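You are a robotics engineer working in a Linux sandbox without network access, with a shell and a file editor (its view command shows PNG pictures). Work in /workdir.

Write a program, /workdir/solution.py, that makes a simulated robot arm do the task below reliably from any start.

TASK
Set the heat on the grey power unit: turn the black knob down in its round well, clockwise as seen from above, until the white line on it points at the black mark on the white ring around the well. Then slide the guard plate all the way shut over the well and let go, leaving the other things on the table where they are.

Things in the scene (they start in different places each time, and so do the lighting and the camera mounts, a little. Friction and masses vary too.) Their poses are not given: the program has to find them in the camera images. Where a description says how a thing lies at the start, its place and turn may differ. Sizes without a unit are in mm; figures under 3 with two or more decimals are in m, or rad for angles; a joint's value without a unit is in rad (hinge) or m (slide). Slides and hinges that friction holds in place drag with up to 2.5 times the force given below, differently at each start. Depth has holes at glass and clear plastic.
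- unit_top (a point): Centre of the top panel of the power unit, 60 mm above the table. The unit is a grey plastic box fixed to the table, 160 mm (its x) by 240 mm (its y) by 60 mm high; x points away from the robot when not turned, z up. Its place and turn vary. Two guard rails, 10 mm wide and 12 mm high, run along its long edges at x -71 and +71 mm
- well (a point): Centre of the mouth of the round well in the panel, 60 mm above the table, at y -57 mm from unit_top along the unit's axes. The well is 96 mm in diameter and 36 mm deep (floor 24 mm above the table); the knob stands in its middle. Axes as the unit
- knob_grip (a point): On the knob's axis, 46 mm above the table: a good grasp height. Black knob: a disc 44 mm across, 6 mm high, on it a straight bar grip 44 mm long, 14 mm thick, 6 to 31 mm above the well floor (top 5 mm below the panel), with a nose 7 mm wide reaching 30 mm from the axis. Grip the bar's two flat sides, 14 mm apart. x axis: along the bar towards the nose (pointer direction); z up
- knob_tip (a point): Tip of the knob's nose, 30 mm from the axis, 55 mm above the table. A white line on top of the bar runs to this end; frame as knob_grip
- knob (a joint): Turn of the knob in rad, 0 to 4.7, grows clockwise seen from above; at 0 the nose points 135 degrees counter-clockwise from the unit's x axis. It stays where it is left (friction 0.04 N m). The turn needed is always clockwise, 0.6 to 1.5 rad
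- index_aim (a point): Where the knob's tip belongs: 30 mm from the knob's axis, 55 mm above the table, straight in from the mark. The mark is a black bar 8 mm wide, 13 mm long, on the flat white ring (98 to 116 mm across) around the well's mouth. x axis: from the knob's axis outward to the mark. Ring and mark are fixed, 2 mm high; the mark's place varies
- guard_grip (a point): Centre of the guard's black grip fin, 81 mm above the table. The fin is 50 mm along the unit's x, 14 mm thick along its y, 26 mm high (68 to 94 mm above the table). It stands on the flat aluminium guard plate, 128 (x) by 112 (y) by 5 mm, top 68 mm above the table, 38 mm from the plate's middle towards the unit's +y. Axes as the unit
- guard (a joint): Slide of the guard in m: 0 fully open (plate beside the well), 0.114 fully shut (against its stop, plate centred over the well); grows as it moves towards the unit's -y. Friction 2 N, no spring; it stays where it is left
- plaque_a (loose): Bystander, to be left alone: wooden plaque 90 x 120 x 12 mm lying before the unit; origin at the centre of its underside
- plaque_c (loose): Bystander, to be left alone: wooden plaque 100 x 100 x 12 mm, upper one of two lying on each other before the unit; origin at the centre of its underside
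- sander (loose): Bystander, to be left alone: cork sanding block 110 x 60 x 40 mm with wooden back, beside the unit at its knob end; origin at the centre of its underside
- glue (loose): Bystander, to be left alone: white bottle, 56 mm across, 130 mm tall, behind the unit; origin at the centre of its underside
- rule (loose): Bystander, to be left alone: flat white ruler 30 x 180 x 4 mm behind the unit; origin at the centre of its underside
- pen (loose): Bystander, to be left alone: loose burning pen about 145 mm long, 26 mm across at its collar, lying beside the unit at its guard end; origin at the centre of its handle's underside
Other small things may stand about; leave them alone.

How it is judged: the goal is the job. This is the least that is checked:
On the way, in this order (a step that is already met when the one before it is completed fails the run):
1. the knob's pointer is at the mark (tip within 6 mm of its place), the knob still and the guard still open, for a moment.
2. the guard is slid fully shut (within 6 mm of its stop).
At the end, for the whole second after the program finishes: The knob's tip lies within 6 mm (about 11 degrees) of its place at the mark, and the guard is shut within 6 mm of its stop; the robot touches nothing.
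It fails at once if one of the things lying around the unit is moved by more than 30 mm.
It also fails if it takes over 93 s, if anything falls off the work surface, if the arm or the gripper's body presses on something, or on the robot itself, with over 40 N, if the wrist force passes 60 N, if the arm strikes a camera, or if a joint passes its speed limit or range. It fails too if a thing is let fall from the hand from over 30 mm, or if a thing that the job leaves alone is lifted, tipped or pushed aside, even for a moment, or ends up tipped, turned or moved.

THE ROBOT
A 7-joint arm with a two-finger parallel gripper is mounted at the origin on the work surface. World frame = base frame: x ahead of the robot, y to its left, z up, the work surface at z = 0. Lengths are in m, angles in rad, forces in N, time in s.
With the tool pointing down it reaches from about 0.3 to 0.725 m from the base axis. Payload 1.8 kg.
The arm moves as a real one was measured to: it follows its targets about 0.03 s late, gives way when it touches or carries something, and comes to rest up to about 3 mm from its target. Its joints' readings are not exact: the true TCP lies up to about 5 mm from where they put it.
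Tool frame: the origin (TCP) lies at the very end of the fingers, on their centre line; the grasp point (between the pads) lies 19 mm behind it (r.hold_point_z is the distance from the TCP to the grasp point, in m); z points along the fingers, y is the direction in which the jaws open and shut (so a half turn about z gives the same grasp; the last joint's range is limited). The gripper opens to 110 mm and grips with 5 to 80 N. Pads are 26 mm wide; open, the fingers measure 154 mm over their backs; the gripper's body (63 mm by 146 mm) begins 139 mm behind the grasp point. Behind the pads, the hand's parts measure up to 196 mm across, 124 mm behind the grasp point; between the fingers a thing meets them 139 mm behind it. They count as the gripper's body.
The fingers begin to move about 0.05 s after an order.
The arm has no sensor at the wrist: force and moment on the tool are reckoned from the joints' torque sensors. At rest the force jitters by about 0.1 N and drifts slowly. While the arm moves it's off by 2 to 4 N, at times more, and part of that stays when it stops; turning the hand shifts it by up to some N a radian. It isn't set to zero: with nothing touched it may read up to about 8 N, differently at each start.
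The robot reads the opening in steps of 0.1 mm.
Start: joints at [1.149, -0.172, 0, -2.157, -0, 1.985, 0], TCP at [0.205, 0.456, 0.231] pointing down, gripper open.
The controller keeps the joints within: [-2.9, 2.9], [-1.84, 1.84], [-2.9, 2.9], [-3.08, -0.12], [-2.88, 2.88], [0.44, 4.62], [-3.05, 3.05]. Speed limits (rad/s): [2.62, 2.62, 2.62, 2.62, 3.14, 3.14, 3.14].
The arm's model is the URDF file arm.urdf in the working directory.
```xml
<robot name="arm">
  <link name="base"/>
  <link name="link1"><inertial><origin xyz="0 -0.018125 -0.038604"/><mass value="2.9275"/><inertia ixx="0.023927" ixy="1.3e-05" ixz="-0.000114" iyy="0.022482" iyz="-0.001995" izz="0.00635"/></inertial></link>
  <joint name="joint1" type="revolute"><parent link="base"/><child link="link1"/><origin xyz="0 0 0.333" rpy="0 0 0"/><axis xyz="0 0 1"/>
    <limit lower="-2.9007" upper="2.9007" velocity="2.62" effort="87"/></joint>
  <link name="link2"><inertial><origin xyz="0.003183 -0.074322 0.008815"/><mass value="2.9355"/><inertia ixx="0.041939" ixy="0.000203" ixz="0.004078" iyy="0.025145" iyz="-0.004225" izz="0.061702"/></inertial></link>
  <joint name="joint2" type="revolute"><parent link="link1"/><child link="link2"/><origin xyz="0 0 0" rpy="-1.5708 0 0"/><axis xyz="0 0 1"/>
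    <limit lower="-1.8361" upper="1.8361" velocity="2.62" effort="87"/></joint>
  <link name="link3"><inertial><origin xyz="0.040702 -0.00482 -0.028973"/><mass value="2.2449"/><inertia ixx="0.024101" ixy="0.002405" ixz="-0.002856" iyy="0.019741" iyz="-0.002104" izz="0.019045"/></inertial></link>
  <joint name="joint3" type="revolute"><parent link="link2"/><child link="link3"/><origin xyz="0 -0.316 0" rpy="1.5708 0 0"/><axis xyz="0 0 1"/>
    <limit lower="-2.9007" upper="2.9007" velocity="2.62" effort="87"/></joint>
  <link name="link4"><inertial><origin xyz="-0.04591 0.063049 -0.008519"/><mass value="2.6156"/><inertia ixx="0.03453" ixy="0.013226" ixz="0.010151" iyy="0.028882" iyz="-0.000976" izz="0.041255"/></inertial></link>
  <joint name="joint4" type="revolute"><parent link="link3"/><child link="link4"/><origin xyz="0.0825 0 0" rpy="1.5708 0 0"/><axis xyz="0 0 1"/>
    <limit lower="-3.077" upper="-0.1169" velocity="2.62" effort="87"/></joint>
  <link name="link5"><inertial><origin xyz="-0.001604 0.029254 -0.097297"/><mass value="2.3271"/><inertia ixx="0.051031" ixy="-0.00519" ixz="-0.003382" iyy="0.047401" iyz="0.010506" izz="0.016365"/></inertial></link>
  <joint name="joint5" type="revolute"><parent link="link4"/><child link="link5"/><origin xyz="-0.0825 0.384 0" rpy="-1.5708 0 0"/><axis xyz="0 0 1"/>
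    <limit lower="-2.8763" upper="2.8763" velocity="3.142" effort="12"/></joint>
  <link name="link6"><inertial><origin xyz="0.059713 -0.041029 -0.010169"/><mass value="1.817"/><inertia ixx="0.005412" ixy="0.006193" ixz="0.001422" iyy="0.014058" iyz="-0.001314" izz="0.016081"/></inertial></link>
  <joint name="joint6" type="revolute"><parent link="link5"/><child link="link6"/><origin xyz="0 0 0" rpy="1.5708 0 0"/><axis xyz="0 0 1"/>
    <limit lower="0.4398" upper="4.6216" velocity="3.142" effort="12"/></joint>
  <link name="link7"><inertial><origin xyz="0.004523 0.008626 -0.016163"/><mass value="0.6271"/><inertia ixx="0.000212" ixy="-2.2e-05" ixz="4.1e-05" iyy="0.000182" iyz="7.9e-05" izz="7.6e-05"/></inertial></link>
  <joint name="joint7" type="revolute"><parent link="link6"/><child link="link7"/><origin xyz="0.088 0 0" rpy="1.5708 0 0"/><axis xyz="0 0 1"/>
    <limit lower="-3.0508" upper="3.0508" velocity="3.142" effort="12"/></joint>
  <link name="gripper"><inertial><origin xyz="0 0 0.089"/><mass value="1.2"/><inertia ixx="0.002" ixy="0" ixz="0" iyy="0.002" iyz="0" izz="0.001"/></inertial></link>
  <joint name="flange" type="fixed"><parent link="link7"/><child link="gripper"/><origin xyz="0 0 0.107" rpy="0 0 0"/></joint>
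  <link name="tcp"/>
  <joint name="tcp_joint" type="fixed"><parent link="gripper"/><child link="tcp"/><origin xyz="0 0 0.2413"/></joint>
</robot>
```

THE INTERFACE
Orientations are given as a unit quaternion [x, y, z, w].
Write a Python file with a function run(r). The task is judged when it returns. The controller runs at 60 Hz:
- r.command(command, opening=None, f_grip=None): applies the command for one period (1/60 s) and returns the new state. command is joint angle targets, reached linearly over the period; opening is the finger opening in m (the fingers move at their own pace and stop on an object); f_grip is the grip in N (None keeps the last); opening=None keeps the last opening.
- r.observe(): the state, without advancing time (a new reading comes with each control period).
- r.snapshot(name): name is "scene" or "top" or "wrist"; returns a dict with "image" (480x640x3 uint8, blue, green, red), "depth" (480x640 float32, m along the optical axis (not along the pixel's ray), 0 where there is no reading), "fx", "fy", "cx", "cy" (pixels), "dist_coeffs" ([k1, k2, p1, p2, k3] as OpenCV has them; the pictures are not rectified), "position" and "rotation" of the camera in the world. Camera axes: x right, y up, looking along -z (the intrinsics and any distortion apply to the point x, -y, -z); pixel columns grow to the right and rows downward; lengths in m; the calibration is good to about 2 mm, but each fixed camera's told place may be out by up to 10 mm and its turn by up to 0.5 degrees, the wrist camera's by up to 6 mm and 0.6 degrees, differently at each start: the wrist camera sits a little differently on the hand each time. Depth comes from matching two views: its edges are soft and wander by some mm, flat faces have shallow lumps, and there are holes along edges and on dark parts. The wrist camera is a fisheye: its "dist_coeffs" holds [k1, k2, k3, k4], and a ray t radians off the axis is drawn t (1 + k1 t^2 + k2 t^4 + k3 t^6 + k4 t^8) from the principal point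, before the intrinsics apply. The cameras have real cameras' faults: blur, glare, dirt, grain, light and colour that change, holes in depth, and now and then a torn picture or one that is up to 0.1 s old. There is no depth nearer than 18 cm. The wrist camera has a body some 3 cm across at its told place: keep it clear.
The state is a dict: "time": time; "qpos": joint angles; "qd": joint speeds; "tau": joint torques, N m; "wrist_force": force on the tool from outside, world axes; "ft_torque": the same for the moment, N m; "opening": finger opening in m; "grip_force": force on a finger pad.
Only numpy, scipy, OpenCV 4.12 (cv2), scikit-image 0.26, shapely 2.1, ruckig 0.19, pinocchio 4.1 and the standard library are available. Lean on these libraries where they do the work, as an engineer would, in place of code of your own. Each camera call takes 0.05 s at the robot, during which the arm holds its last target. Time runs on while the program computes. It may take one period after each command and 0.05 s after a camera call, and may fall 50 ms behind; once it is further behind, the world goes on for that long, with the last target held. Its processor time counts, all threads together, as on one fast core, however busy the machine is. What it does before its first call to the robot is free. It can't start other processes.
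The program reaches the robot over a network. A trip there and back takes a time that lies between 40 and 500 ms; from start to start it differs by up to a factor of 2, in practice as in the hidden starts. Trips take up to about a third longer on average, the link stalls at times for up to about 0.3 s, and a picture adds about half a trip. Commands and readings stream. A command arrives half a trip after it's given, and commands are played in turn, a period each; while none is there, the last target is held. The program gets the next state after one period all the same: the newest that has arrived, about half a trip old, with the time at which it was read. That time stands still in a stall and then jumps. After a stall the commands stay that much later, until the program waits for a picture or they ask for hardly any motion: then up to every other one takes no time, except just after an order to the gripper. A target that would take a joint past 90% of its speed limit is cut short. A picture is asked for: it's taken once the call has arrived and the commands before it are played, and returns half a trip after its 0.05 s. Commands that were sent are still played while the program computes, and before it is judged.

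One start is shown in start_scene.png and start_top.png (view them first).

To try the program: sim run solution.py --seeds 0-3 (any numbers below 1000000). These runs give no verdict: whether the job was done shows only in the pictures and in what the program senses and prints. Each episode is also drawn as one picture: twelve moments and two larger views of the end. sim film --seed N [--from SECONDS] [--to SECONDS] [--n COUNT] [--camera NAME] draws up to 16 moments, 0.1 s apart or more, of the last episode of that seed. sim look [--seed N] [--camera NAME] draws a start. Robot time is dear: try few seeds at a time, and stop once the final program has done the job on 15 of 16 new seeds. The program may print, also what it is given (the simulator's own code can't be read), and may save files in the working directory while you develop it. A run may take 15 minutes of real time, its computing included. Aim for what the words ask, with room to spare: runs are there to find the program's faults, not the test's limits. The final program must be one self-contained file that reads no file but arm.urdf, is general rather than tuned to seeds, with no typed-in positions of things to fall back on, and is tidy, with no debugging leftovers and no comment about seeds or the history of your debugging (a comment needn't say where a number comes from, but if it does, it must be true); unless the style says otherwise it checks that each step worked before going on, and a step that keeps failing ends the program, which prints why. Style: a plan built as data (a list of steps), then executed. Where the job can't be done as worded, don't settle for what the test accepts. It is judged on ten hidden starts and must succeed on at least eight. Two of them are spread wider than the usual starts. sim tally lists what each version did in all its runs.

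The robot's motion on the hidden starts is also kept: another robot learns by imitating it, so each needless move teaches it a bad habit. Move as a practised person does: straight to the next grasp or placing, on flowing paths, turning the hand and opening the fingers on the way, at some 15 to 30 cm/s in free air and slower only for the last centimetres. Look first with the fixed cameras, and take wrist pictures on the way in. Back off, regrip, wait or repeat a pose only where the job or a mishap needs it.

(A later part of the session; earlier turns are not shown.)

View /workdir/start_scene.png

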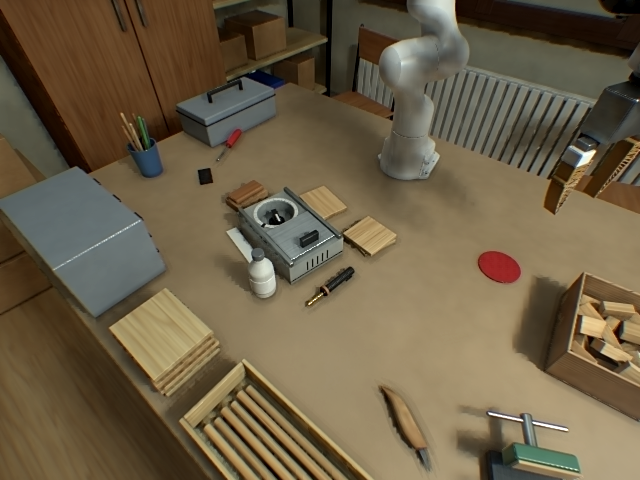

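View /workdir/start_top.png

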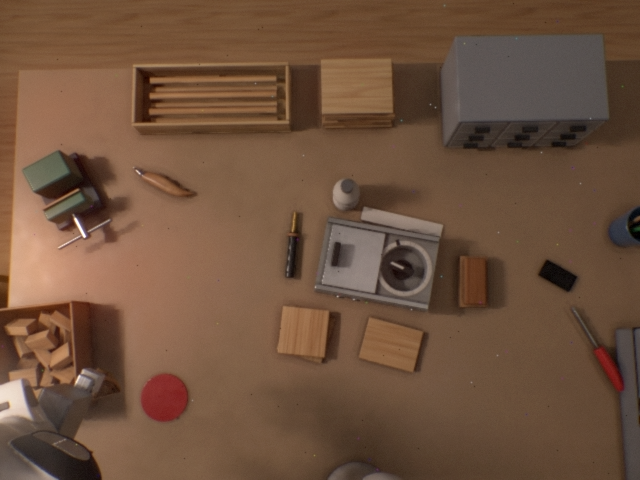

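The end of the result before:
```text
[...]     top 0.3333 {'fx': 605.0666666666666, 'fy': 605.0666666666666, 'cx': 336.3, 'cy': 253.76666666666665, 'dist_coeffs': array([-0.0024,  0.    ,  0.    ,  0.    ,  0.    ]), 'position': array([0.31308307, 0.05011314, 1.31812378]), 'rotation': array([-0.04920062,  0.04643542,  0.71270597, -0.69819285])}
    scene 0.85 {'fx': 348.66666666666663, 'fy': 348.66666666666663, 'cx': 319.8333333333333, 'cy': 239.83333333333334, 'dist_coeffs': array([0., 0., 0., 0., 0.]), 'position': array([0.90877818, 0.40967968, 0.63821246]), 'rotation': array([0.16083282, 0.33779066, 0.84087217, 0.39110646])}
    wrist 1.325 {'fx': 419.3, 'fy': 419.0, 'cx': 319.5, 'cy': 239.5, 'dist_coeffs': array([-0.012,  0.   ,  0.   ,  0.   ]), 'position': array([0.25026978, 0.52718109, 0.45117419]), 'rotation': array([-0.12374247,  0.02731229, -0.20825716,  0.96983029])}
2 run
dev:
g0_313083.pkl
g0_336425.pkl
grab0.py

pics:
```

```bash
cd /workdir; cat > dev/v.py <<'E'
import pickle,glob,cv2,numpy as np, pinocchio as pin
from scipy.spatial.transform import Rotation as R
rows=[]
m=pin.buildModelFromUrdf('arm.urdf');D=m.createData()
for f in sorted(glob.glob('dev/g0_*.pkl')):
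    d=pickle.load(open(f,'rb'))
    rows.append(np.hstack([d[n]['image'] for n in ['top','scene','wrist']]))
    rows.append(np.hstack([cv2.applyColorMap(np.uint8(np.clip((d[n]['depth']-a)/(b-a),0,1)*255),cv2.COLORMAP_TURBO) for n,a,b in [('top',1.1,1.4),('scene',.5,1.2),('wrist',.15,.6)]]))
    pin.framesForwardKinematics(m,D,d['s']['qpos']);T=D.oMf[m.getFrameId('tcp')]
    print(T); w=d['wrist']; print(T.rotation.T@(w['position']-T.translation), T.rotation.T@R.from_quat(w['rotation']).as_matrix())
cv2.imwrite('dev/v.png',np.vstack(rows))
E
python dev/v.py
```

View /workdir/dev/v.png

```text
  R =
    0.409386     0.912361 -0.000839192
    0.912359    -0.409387  -0.00190203
 -0.00207889  1.30217e-05    -0.999998
  p = 0.204221 0.455109 0.230399

[ 0.08414803  0.01251037 -0.22095048] [[-0.00144527  0.96840472  0.24937967]
 [ 0.9999979   0.00103749  0.00176663]
 [ 0.00145209  0.2493817  -0.96840418]]
  R =
    0.409393     0.912358 -0.000838375
    0.912356    -0.409394  -0.00190663
 -0.00208275  1.56642e-05    -0.999998
  p =  0.20422 0.455107 0.230403

[ 0.08414911  0.01251274 -0.22094623] [[-0.0014373   0.96840566  0.24937603]
 [ 0.99999791  0.00102909  0.00176727]
 [ 0.0014548   0.24937805 -0.96840512]]
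```

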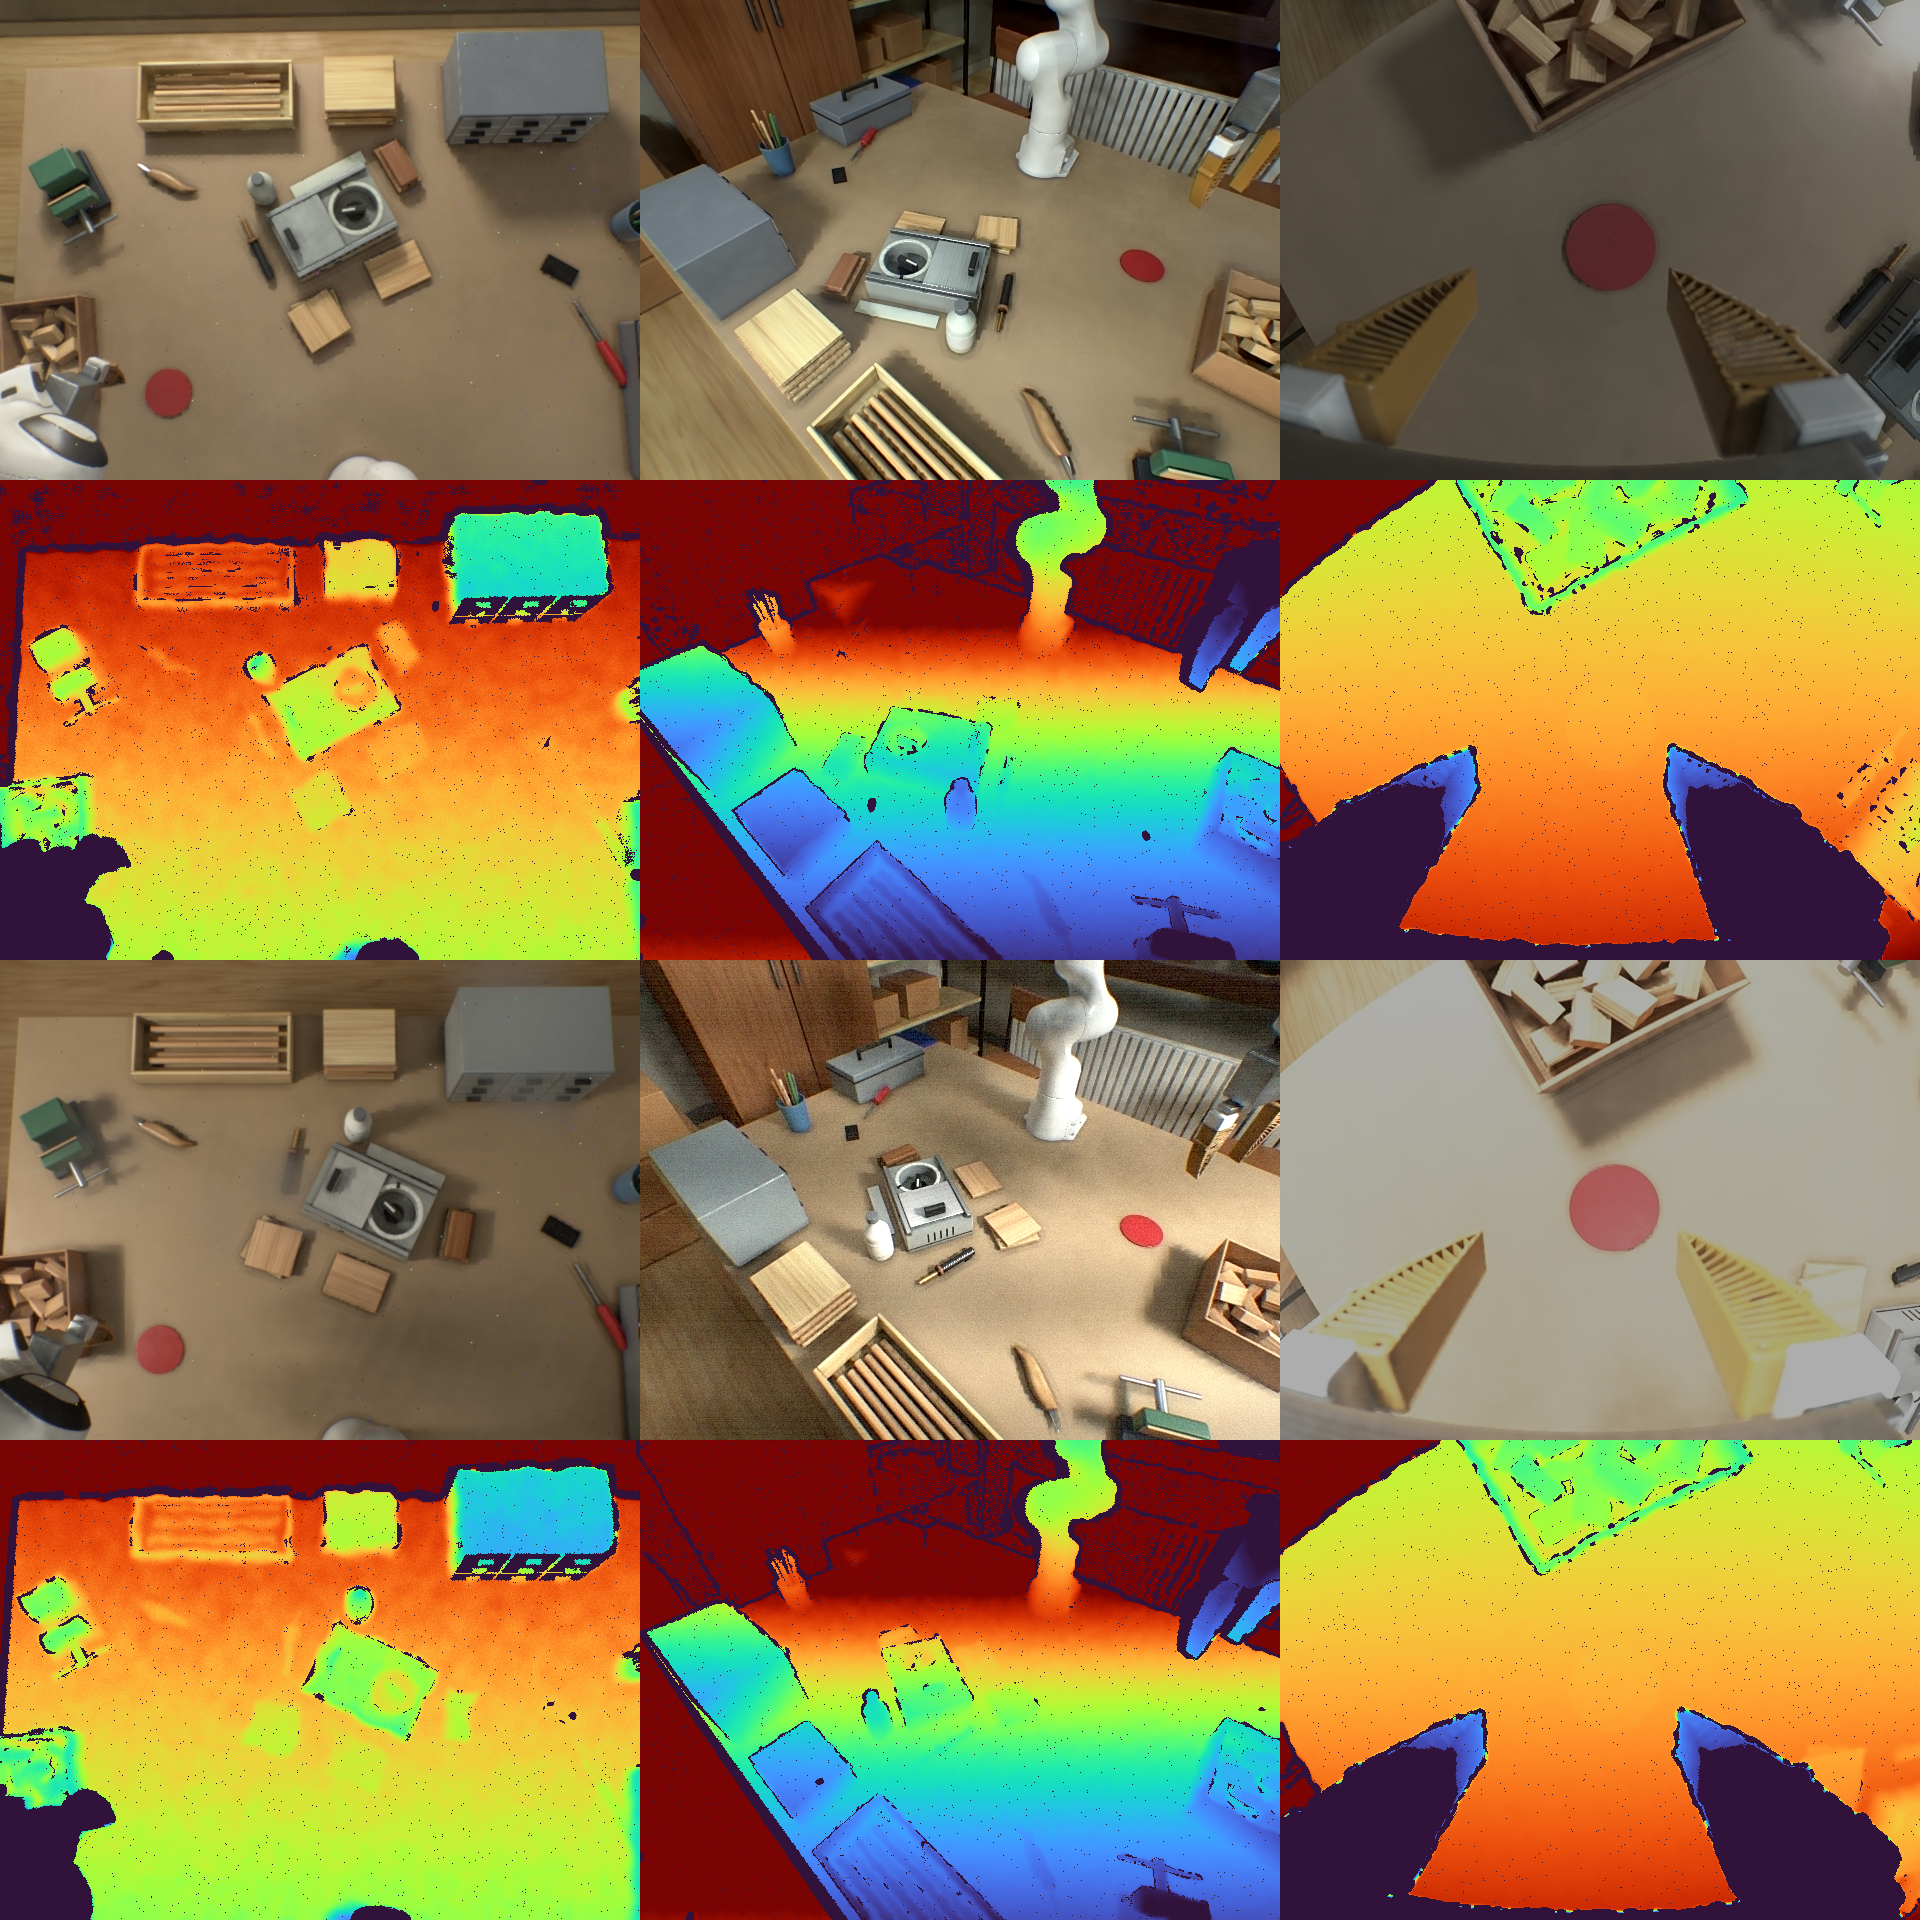

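```bash
cd /workdir; cat > dev/p.py <<'E'
import cv2, numpy as np, pinocchio as pin
from scipy.spatial.transform import Rotation
from scipy import ndimage
class View:
    def __init__(s, shot, fisheye=False):
        K=np.array([[shot['fx'],0,shot['cx']],[0,shot['fy'],shot['cy']],[0,0,1.]])
        size=(800,600) if fisheye else (640,480)
        s.K=K.copy()
        if fisheye: s.K[:2,2]+=(80,60)
        lens=cv2.fisheye if fisheye else cv2
        mx,my=lens.initUndistortRectifyMap(K,np.asarray(shot['dist_coeffs'],float),np.eye(3),s.K,size,cv2.CV_32FC1)
        s.image=cv2.remap(shot['image'],mx,my,cv2.INTER_LINEAR,borderMode=cv2.BORDER_REPLICATE)
        s.depth=cv2.remap(shot['depth'],mx,my,cv2.INTER_NEAREST)
        s.p=np.array(shot['position'],float)
        s.R=Rotation.from_quat(shot['rotation']).as_matrix()@np.diag([1.,-1,-1])
    def project(s,P):
        c=(P-s.p)@s.R@s.K.T
        return c[...,:2]/c[...,2:]
    def cloud(s,step=1):
        v,u=np.nonzero(s.depth[::step,::step]); v=v*step;u=u*step
        return (np.c_[u,v,np.ones(len(u))]@np.linalg.inv(s.K).T*s.depth[v,u,None])@s.R.T+s.p
    def ortho(s,c,z,half,res,im=None):
        n=int(half/res); g=np.arange(-n,n+1)*res
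        X,Y=np.meshgrid(c[0]-g,c[1]-g,indexing='ij')
        uv=s.project(np.stack([X,Y,X*0+z],-1)).astype(np.float32)
        return cv2.remap(s.image if im is None else im,uv,None,cv2.INTER_LINEAR)
def coarse(v):
    P=v.cloud(2); res=.005; x0,y0=.1,-.6; nx,ny=170,240
    P=P[(P[:,0]>x0)&(P[:,0]<x0+nx*res)&(P[:,1]>y0)&(P[:,1]<y0+ny*res)]
    z=P[:,2]-np.median(P[np.abs(P[:,2])<.025,2])
    idx=((P[:,0]-x0)/res).astype(int)*ny+((P[:,1]-y0)/res).astype(int)
    n=cv2.GaussianBlur(np.bincount(idx,minlength=nx*ny).reshape(nx,ny).astype(np.float32),(3,3),0)
    lvl=((z>.05)&(z<.1))*1.
    m=cv2.GaussianBlur(np.bincount(idx,lvl,minlength=nx*ny).reshape(nx,ny).astype(np.float32),(3,3),0)/(n+1e-3)
    g=np.arange(-35,36)*res; X,Y=np.meshgrid(g,g,indexing='ij'); best=(-1,)
    for yaw in np.radians(np.arange(-88,89,4)):
        x=np.cos(yaw)*X+np.sin(yaw)*Y; y=-np.sin(yaw)*X+np.cos(yaw)*Y
        box=(abs(x)<.08)&(abs(y)<.12)&(np.hypot(x,y+.057)>.044)
        out=(abs(x)<.1)&(abs(y)<.14)&~box
        t=(box/box.sum()-out/out.sum()).astype(np.float32)
        _,sc,_,(j,i)=cv2.minMaxLoc(cv2.filter2D(m,-1,t,borderType=cv2.BORDER_CONSTANT))
        best=max(best,(sc,x0+(i+.5)*res,y0+(j+.5)*res,yaw))
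    return best
if __name__=='__main__':
    import pickle,glob,time
    o=[]
    for f in sorted(glob.glob('dev/g0_*.pkl')):
        d=pickle.load(open(f,'rb')); t=time.process_time(); v=View(d['top']); b=coarse(v); print(b,time.process_time()-t, coarse(View(d['scene'])))
        w=np.array(b[1:3])+.057*np.array([np.sin(b[3]),-np.cos(b[3])])
        o.append(np.hstack([v.ortho(w,.062,.2,.0007),View(d['scene']).ortho(w,.062,.2,.0007),cv2.resize(d['wrist']['image'][200:400,50:250],(571,571))]))
    cv2.imwrite('dev/v.png',np.vstack(o))
E
python dev/p.py
```

View /workdir/dev/v.png

```text
(0.7875571250915527, 0.5575, 0.0625, np.float64(0.4188790204786391)) 0.251288246 (0.7830504179000854, 0.5675, 0.04249999999999998, np.float64(0.4886921905584123))
(0.7771636843681335, 0.5225, -0.03749999999999998, np.float64(-0.4886921905584123)) 0.14632674999999984 (0.8186002969741821, 0.5125000000000001, -0.03749999999999998, np.float64(-0.4886921905584123))
```

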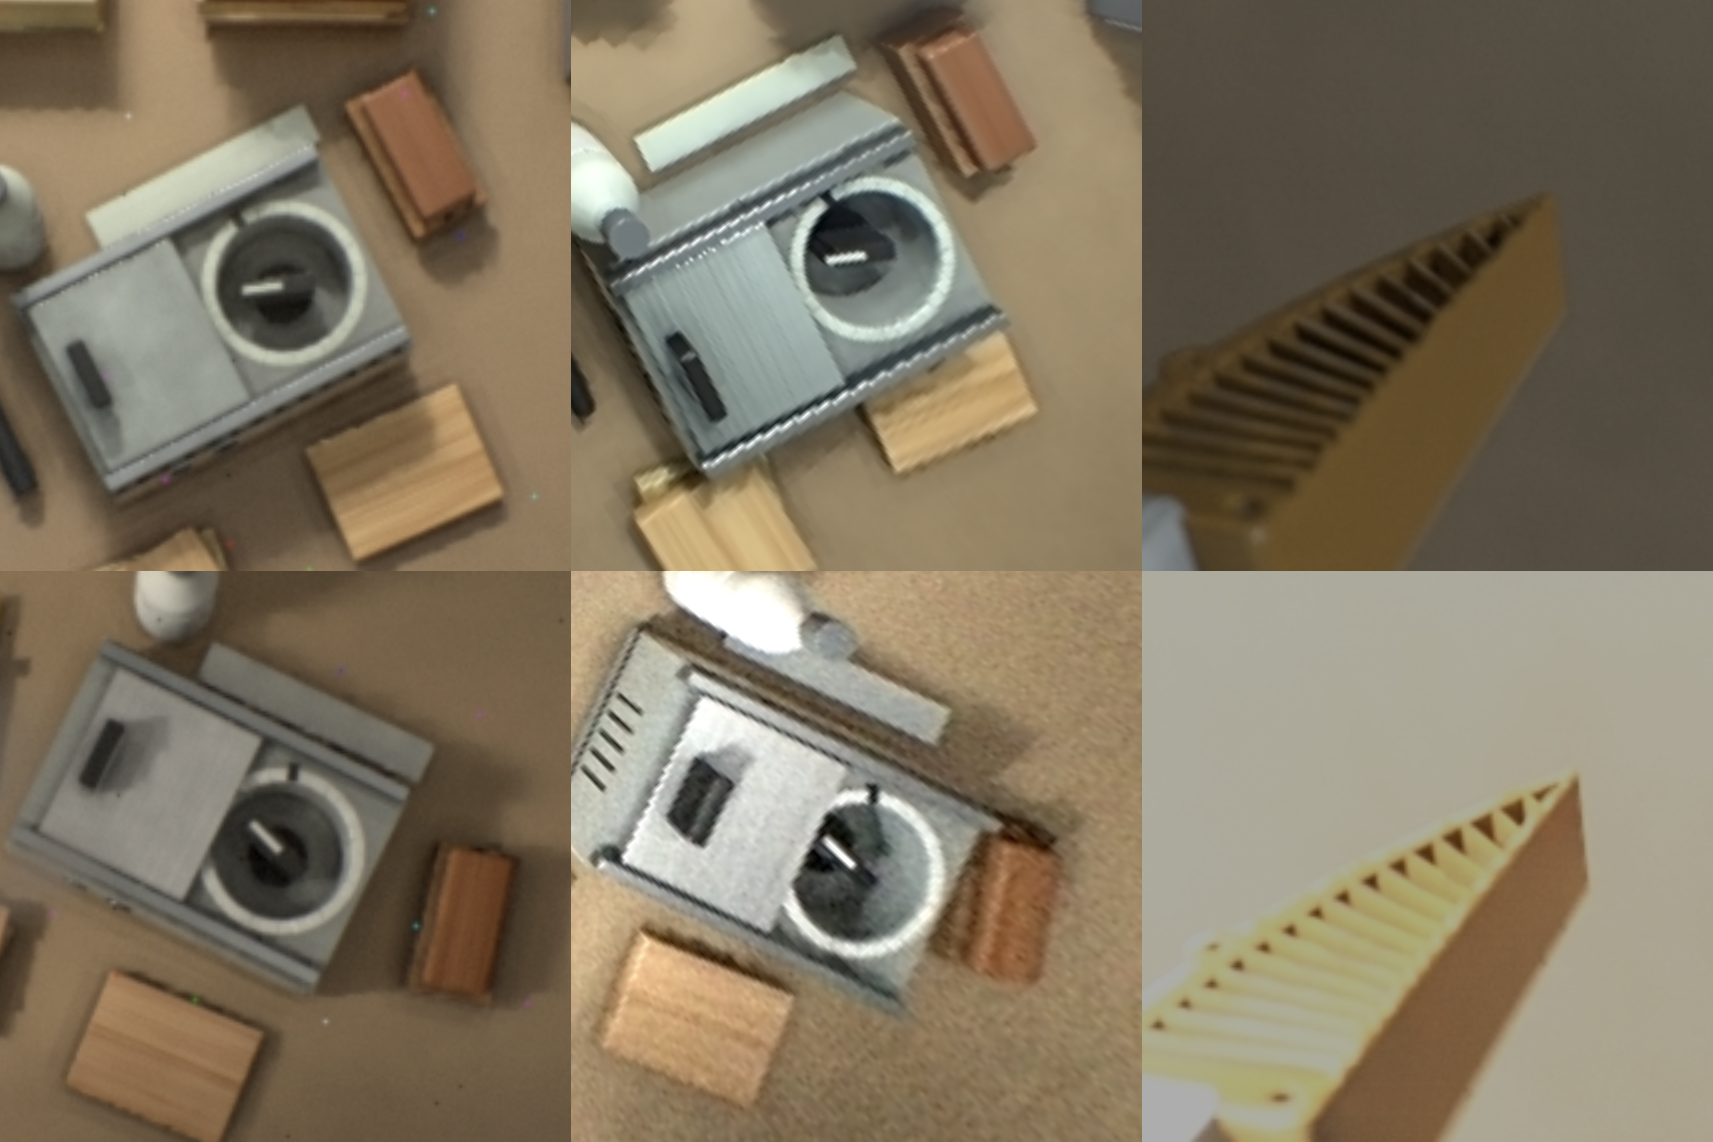

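```bash
cd /workdir; (sed '/^if __name__/,$d' dev/p.py; cat <<'E'
import pickle
m=pin.buildModelFromUrdf('arm.urdf');D=m.createData();F=m.getFrameId('tcp')
def down(y): c,s=np.cos(y),np.sin(y); return np.array([[c,s,0],[s,-c,0],[0,0,-1.]])
def fk(q): pin.framesForwardKinematics(m,D,q); return D.oMf[F].copy()
def ik(q,p,y):
    for _ in range(3):
        T=fk(q); e=np.r_[p-T.translation,pin.log3(down(y)@T.rotation.T)]
        J=pin.computeFrameJacobian(m,D,q,F,pin.LOCAL_WORLD_ALIGNED); J[:,2]=0
        q=q+np.linalg.lstsq(J,e,rcond=None)[0]
    return q
def run(r):
    d={n:r.snapshot(n) for n in['top','scene','wrist']}; s=d['s']=r.observe()
    b=coarse(View(d['top'])); print(b)
    w=np.array(b[1:3])+.057*np.array([np.sin(b[3]),-np.cos(b[3])])
    q=s['qpos'].copy(); p0=fk(q).translation; y0=1.149; y1=b[3]+1.1
    p1=np.r_[w-.03*np.array([np.cos(y1),np.sin(y1)]),.125]; log=[]
    N=170
    for i in range(N+10):
        t=min(1,(i+1)/N); u=t**3*(10-15*t+6*t*t)
        p=p0+(p1-p0)*u; p[2]=p0[2]+(p1[2]-p0[2])*u**3
        q=ik(q,p,y0+(y1-y0)*u); s=r.command(q,.036); log.append((q,s))
    d['look']=r.snapshot('wrist'); d['s1']=r.observe(); d['log']=log; d['w']=w; d['yaw']=b[3]
    print(fk(d['s1']['qpos']).translation-p1, d['s1']['qpos']-q, d['s1']['opening'])
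    pickle.dump(d,open('dev/g1_%d.pkl'%int(abs(d['top']['position'][0])*1e6),'wb'))
E
) > dev/grab1.py; sim run dev/grab1.py --seeds 1-8
cat > dev/v.py <<'E'
import pickle,glob,cv2,numpy as np
ims=[pickle.load(open(f,'rb'))['look']['image'] for f in sorted(glob.glob('dev/g1_*.pkl'))]
ims+= [ims[0]*0]
cv2.imwrite('dev/v.png',np.vstack([np.hstack(ims[i:i+3]) for i in(0,3,6)]))
E
python dev/v.py
```

View /workdir/dev/v.png

```text
seed 1: ran (6.38 s, 0.1 s of it while the program computed)
  peaks (forces smoothed over 0.04 s; joint_speed as a share of its limit): {'wrist_N': 1.85, 'joint_speed': 0.36}
  printed:
    (0.7875571250915527, 0.5575, 0.0625, np.float64(0.4188790204786391))
    [-0.0013118  -0.00055937 -0.00026545] [ 0.00426503 -0.00242175 -0.00388125 -0.00380868 -0.00315015  0.00038329
      0.00261387] 0.03596
seed 2: ran (6.09 s, 0.1 s of it while the program computed)
  peaks (forces smoothed over 0.04 s; joint_speed as a share of its limit): {'wrist_N': 1.24, 'joint_speed': 0.35}
  printed:
    (0.8157012462615967, 0.5175, 0.057499999999999996, np.float64(0.0))
    [-0.00150173 -0.00020044 -0.00044395] [ 0.0042841  -0.00193656 -0.00378443 -0.00310219 -0.00267077 -0.0007333
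      0.00223325] 0.03596
seed 3: ran (5.74 s, 0.1 s of it while the program computed)
  peaks (forces smoothed over 0.04 s; joint_speed as a share of its limit): {'wrist_N': 1.05, 'joint_speed': 0.38}
  printed:
    (0.8073045015335083, 0.5575, 0.012500000000000067, np.float64(0.13962634015954636))
    [-0.00141821 -0.00036963 -0.00049458] [ 0.00403774 -0.00163251 -0.00360441 -0.00312057 -0.00321001 -0.00027802
      0.00240274] 0.03596
seed 4: ran (5.8 s, 0.1 s of it while the program computed)
  peaks (forces smoothed over 0.04 s; joint_speed as a share of its limit): {'wrist_N': 1.11, 'joint_speed': 0.35}
  printed:
    (0.8196641206741333, 0.5125000000000001, 0.057499999999999996, np.float64(0.0))
    [-0.00149964 -0.00018295 -0.0004365 ] [ 0.00430582 -0.00196604 -0.00378512 -0.0030971  -0.00269827 -0.00074673
      0.00226768] 0.03596
seed 5: ran (6.09 s, 0.09 s of it while the program computed)
  peaks (forces smoothed over 0.04 s; joint_speed as a share of its limit): {'wrist_N': 1.75, 'joint_speed': 0.37}
  printed:
    (0.804896891117096, 0.49750000000000005, 0.02750000000000008, np.float64(0.0))
    [-0.00102072 -0.00024737 -0.00065867] [ 0.00404831 -0.00058198 -0.00358136 -0.00219769 -0.0031816   0.00017042
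      0.00224446] 0.03596
seed 6: ran (5.67 s, 0.1 s of it while the program computed)
  peaks (forces smoothed over 0.04 s; joint_speed as a share of its limit): {'wrist_N': 1.09, 'joint_speed': 0.45}
  printed:
    (0.8111329674720764, 0.5125000000000001, -0.07750000000000001, np.float64(0.13962634015954636))
    [-0.00140021 -0.00026999 -0.00048789] [ 0.00431612 -0.00148338 -0.00360842 -0.0028769  -0.00470085 -0.00018759
      0.00321501] 0.03596
seed 7: ran (5.64 s, 0.1 s of it while the program computed)
  peaks (forces smoothed over 0.04 s; joint_speed as a share of its limit): {'wrist_N': 1.44, 'joint_speed': 0.37}
  printed:
    (0.821768581867218, 0.47250000000000003, 0.032500000000000084, np.float64(0.0))
    [-1.48557483e-03 -6.47020794e-05 -4.26852993e-04] [ 0.00447368 -0.00209263 -0.00382669 -0.00304273 -0.00330379 -0.00080897
      0.00268493] 0.03596
seed 8: ran (6.27 s, 0.1 s of it while the program computed)
  peaks (forces smoothed over 0.04 s; joint_speed as a share of its limit): {'wrist_N': 4.46, 'joint_speed': 0.32}
  printed:
    (0.8146730065345764, 0.4125, 0.23250000000000004, np.float64(0.6981317007977318))
    [-0.00139141 -0.00065837 -0.00031843] [ 0.00440061 -0.00262367 -0.00392184 -0.00351768 -0.00234788 -0.0005975
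      0.00220755] 0.03596
seed 1 drawn, picture: /workdir/pics/film_10_1.png
seed 2 drawn, picture: /workdir/pics/film_10_2.png
seed 3 drawn, picture: /workdir/pics/film_10_3.png
seed 4 drawn, picture: /workdir/pics/film_10_4.png
seed 5 drawn, picture: /workdir/pics/film_10_5.png
seed 6 drawn, picture: /workdir/pics/film_10_6.png
seed 7 drawn, picture: /workdir/pics/film_10_7.png
seed 8 drawn, picture: /workdir/pics/film_10_8.png
8 run
```

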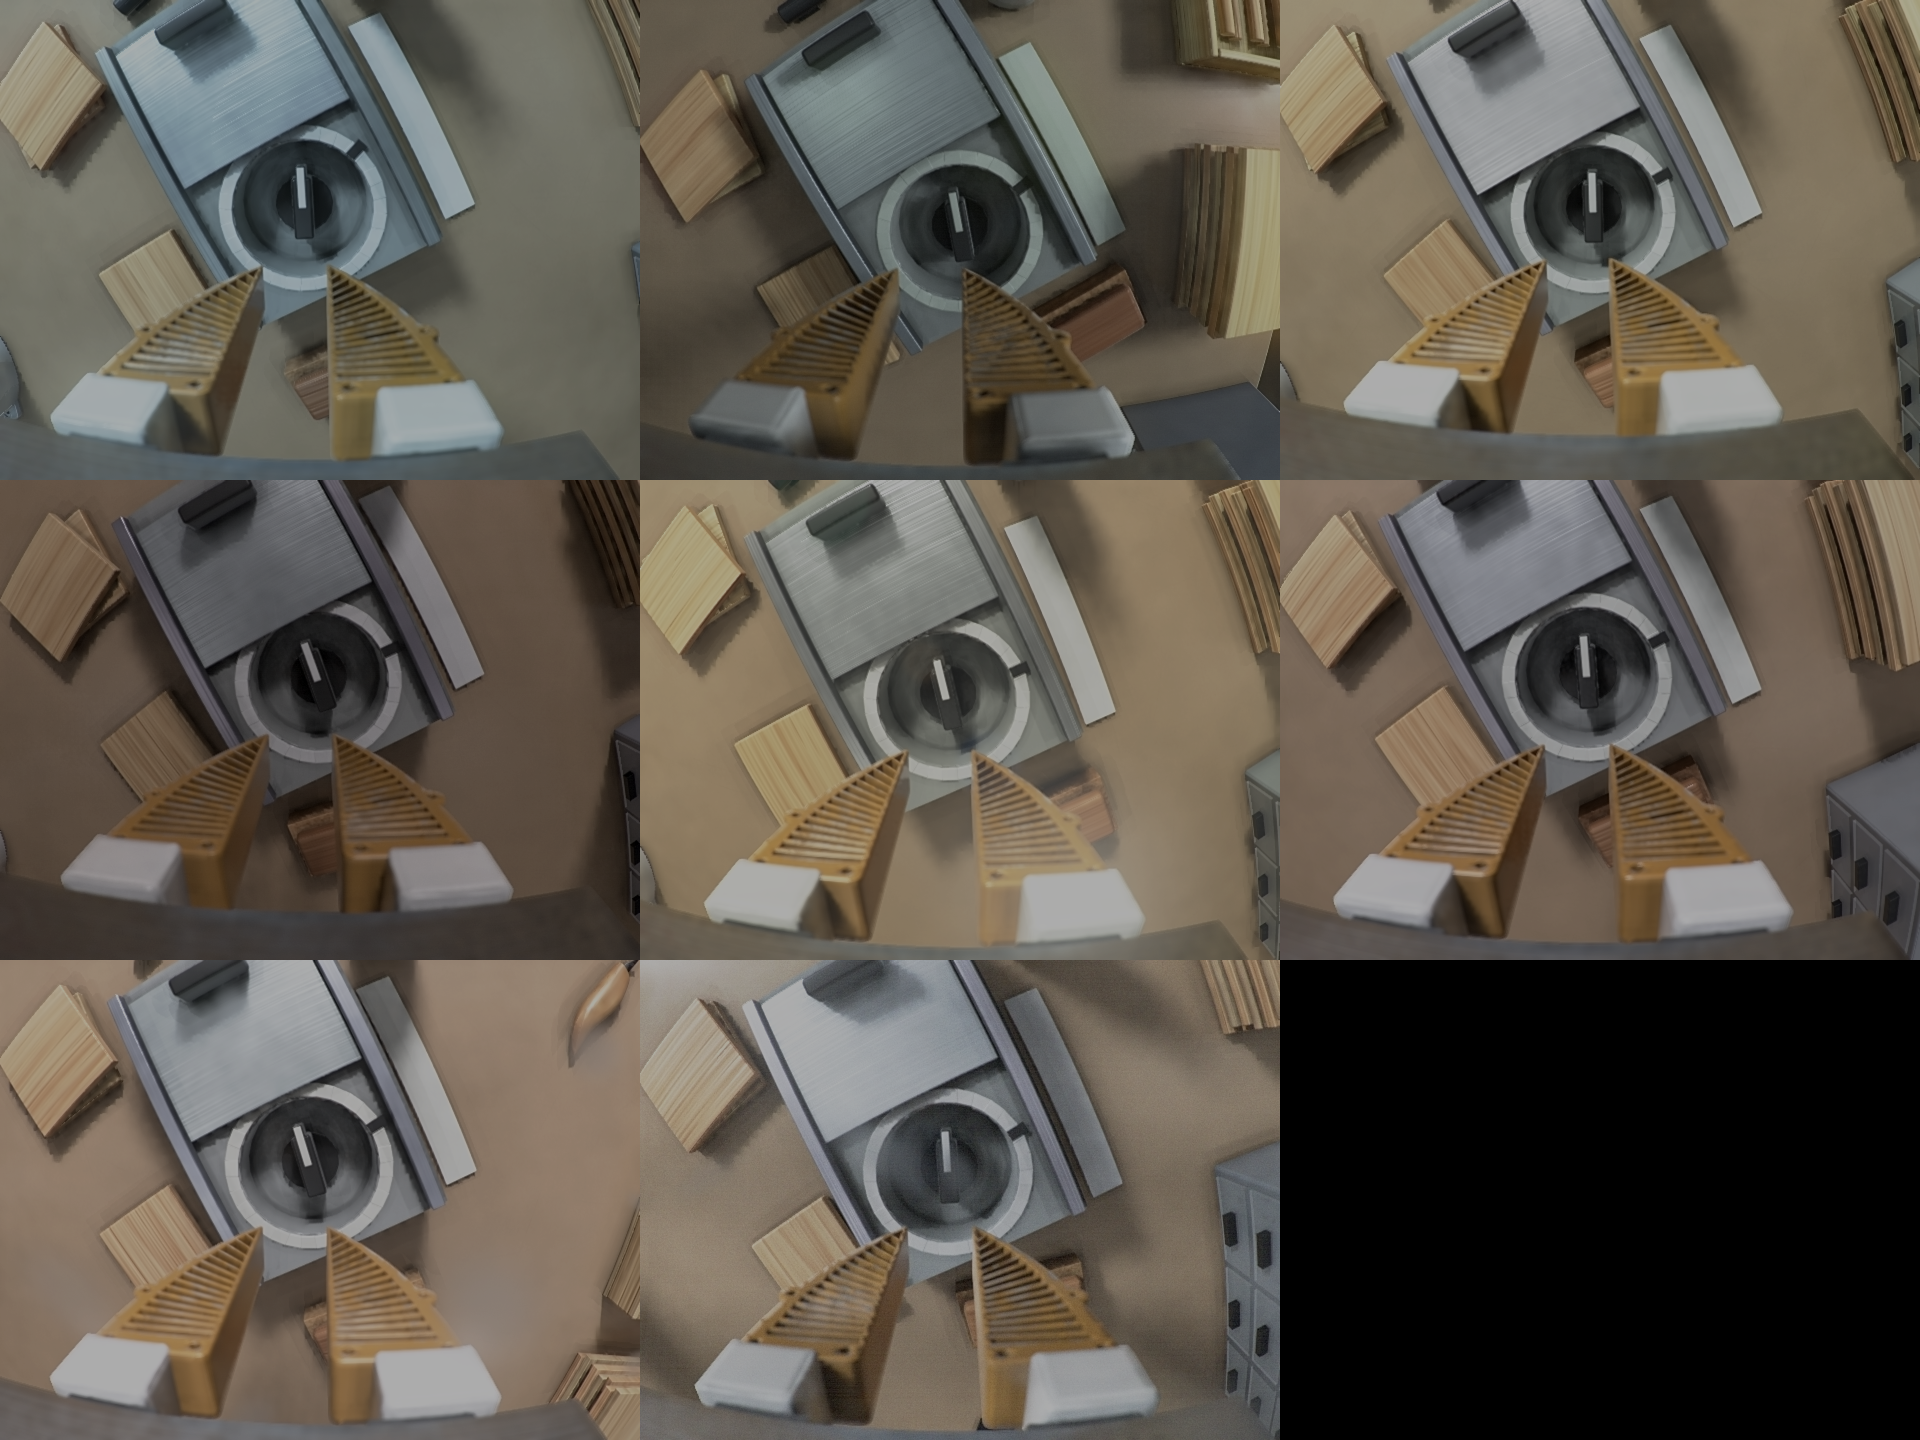

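```bash
cd /workdir; cat > dev/v.py <<'E'
import pickle,glob,cv2,numpy as np,sys
sys.path.insert(0,'dev')
from grab1 import *
rows=[]
for f in sorted(glob.glob('dev/g1_*.pkl'))[:4]:
    d=pickle.load(open(f,'rb')); row=[]
    for n,s in(('wrist',d['s']),('look',d['s1'])):
        v=View(d[n],True); T=fk(s['qpos']); o=s['opening']/2
        for sg in(-1,1):
            P=np.array([[.013,sg*(o+.012),-.04],[.013,sg*o,0],[-.013,sg*o,0],[-.013,sg*o,-.04]])@T.rotation.T+T.translation
            uv=v.project(P); c=np.round(uv[1]).astype(int)+(-48+sg*16,-24)
            im=cv2.resize(v.image[c[1]:c[1]+96,c[0]:c[0]+96],None,fx=5,fy=5,interpolation=cv2.INTER_CUBIC)
            cv2.polylines(im,[np.int32((uv-c+.5)*5)],False,(255,0,0),1); row.append(im)
    rows.append(np.hstack(row))
cv2.imwrite('dev/v.png',np.vstack(rows))
for q,s in d['log'][::6]: print(round(s['time'],3),s['opening'],s['wrist_force'].round(1))
E
python dev/v.py
```

View /workdir/dev/v.png

```text
1.3 0.11054800000000001 [-0.6 -1.5 -0.6]
1.4 0.11054800000000001 [-0.6 -1.6 -0.5]
1.517 0.11054800000000001 [-0.6 -1.5 -0.7]
1.583 0.108924 [-0.8 -1.7 -0.1]
1.667 0.084564 [-0.4 -1.8 -0.8]
1.8 0.041528 [-1.2 -0.7 -0.5]
1.892 0.036772 [-0.7 -0.5 -1.1]
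1.983 0.036076 [-0.8 -1.9 -1.4]
2.108 0.03596 [-1.6 -0.3 -1.4]
2.183 0.03596 [ 0.3 -1.9 -0.3]
2.283 0.03596 [-0.4  0.4  0.4]
2.417 0.03596 [-0.8 -1.1  0.5]
2.508 0.03596 [-0.6 -1.4  1.7]
2.617 0.03596 [ 0.4 -3.  -1. ]
2.708 0.03596 [-1.5 -1.5 -0.4]
2.808 0.03596 [-0.5 -0.8  1. ]
2.9 0.03596 [ 0.9 -1.5 -0.2]
2.983 0.03596 [ 1.4 -1.6  0.1]
3.117 0.03596 [-0.9 -2.1 -0.2]
3.192 0.03596 [-0.2 -3.6 -0. ]
3.283 0.03596 [-1.  -2.9 -0.4]
3.392 0.03596 [ 0.8 -3.5 -0.8]
3.508 0.03596 [ 0.9 -1.4 -1.9]
3.608 0.03596 [ 0.4 -2.4  0.3]
3.683 0.03596 [ 0.9 -2.6  0.6]
3.817 0.03596 [ 0.5 -3.4 -0.7]
3.908 0.03596 [ 0.7 -3.5 -0.5]
4.008 0.03596 [ 0.  -2.3  0.7]
4.108 0.03596 [ 0.5 -2.8  0.8]
4.192 0.03596 [-0.3 -3.4 -0.8]
```

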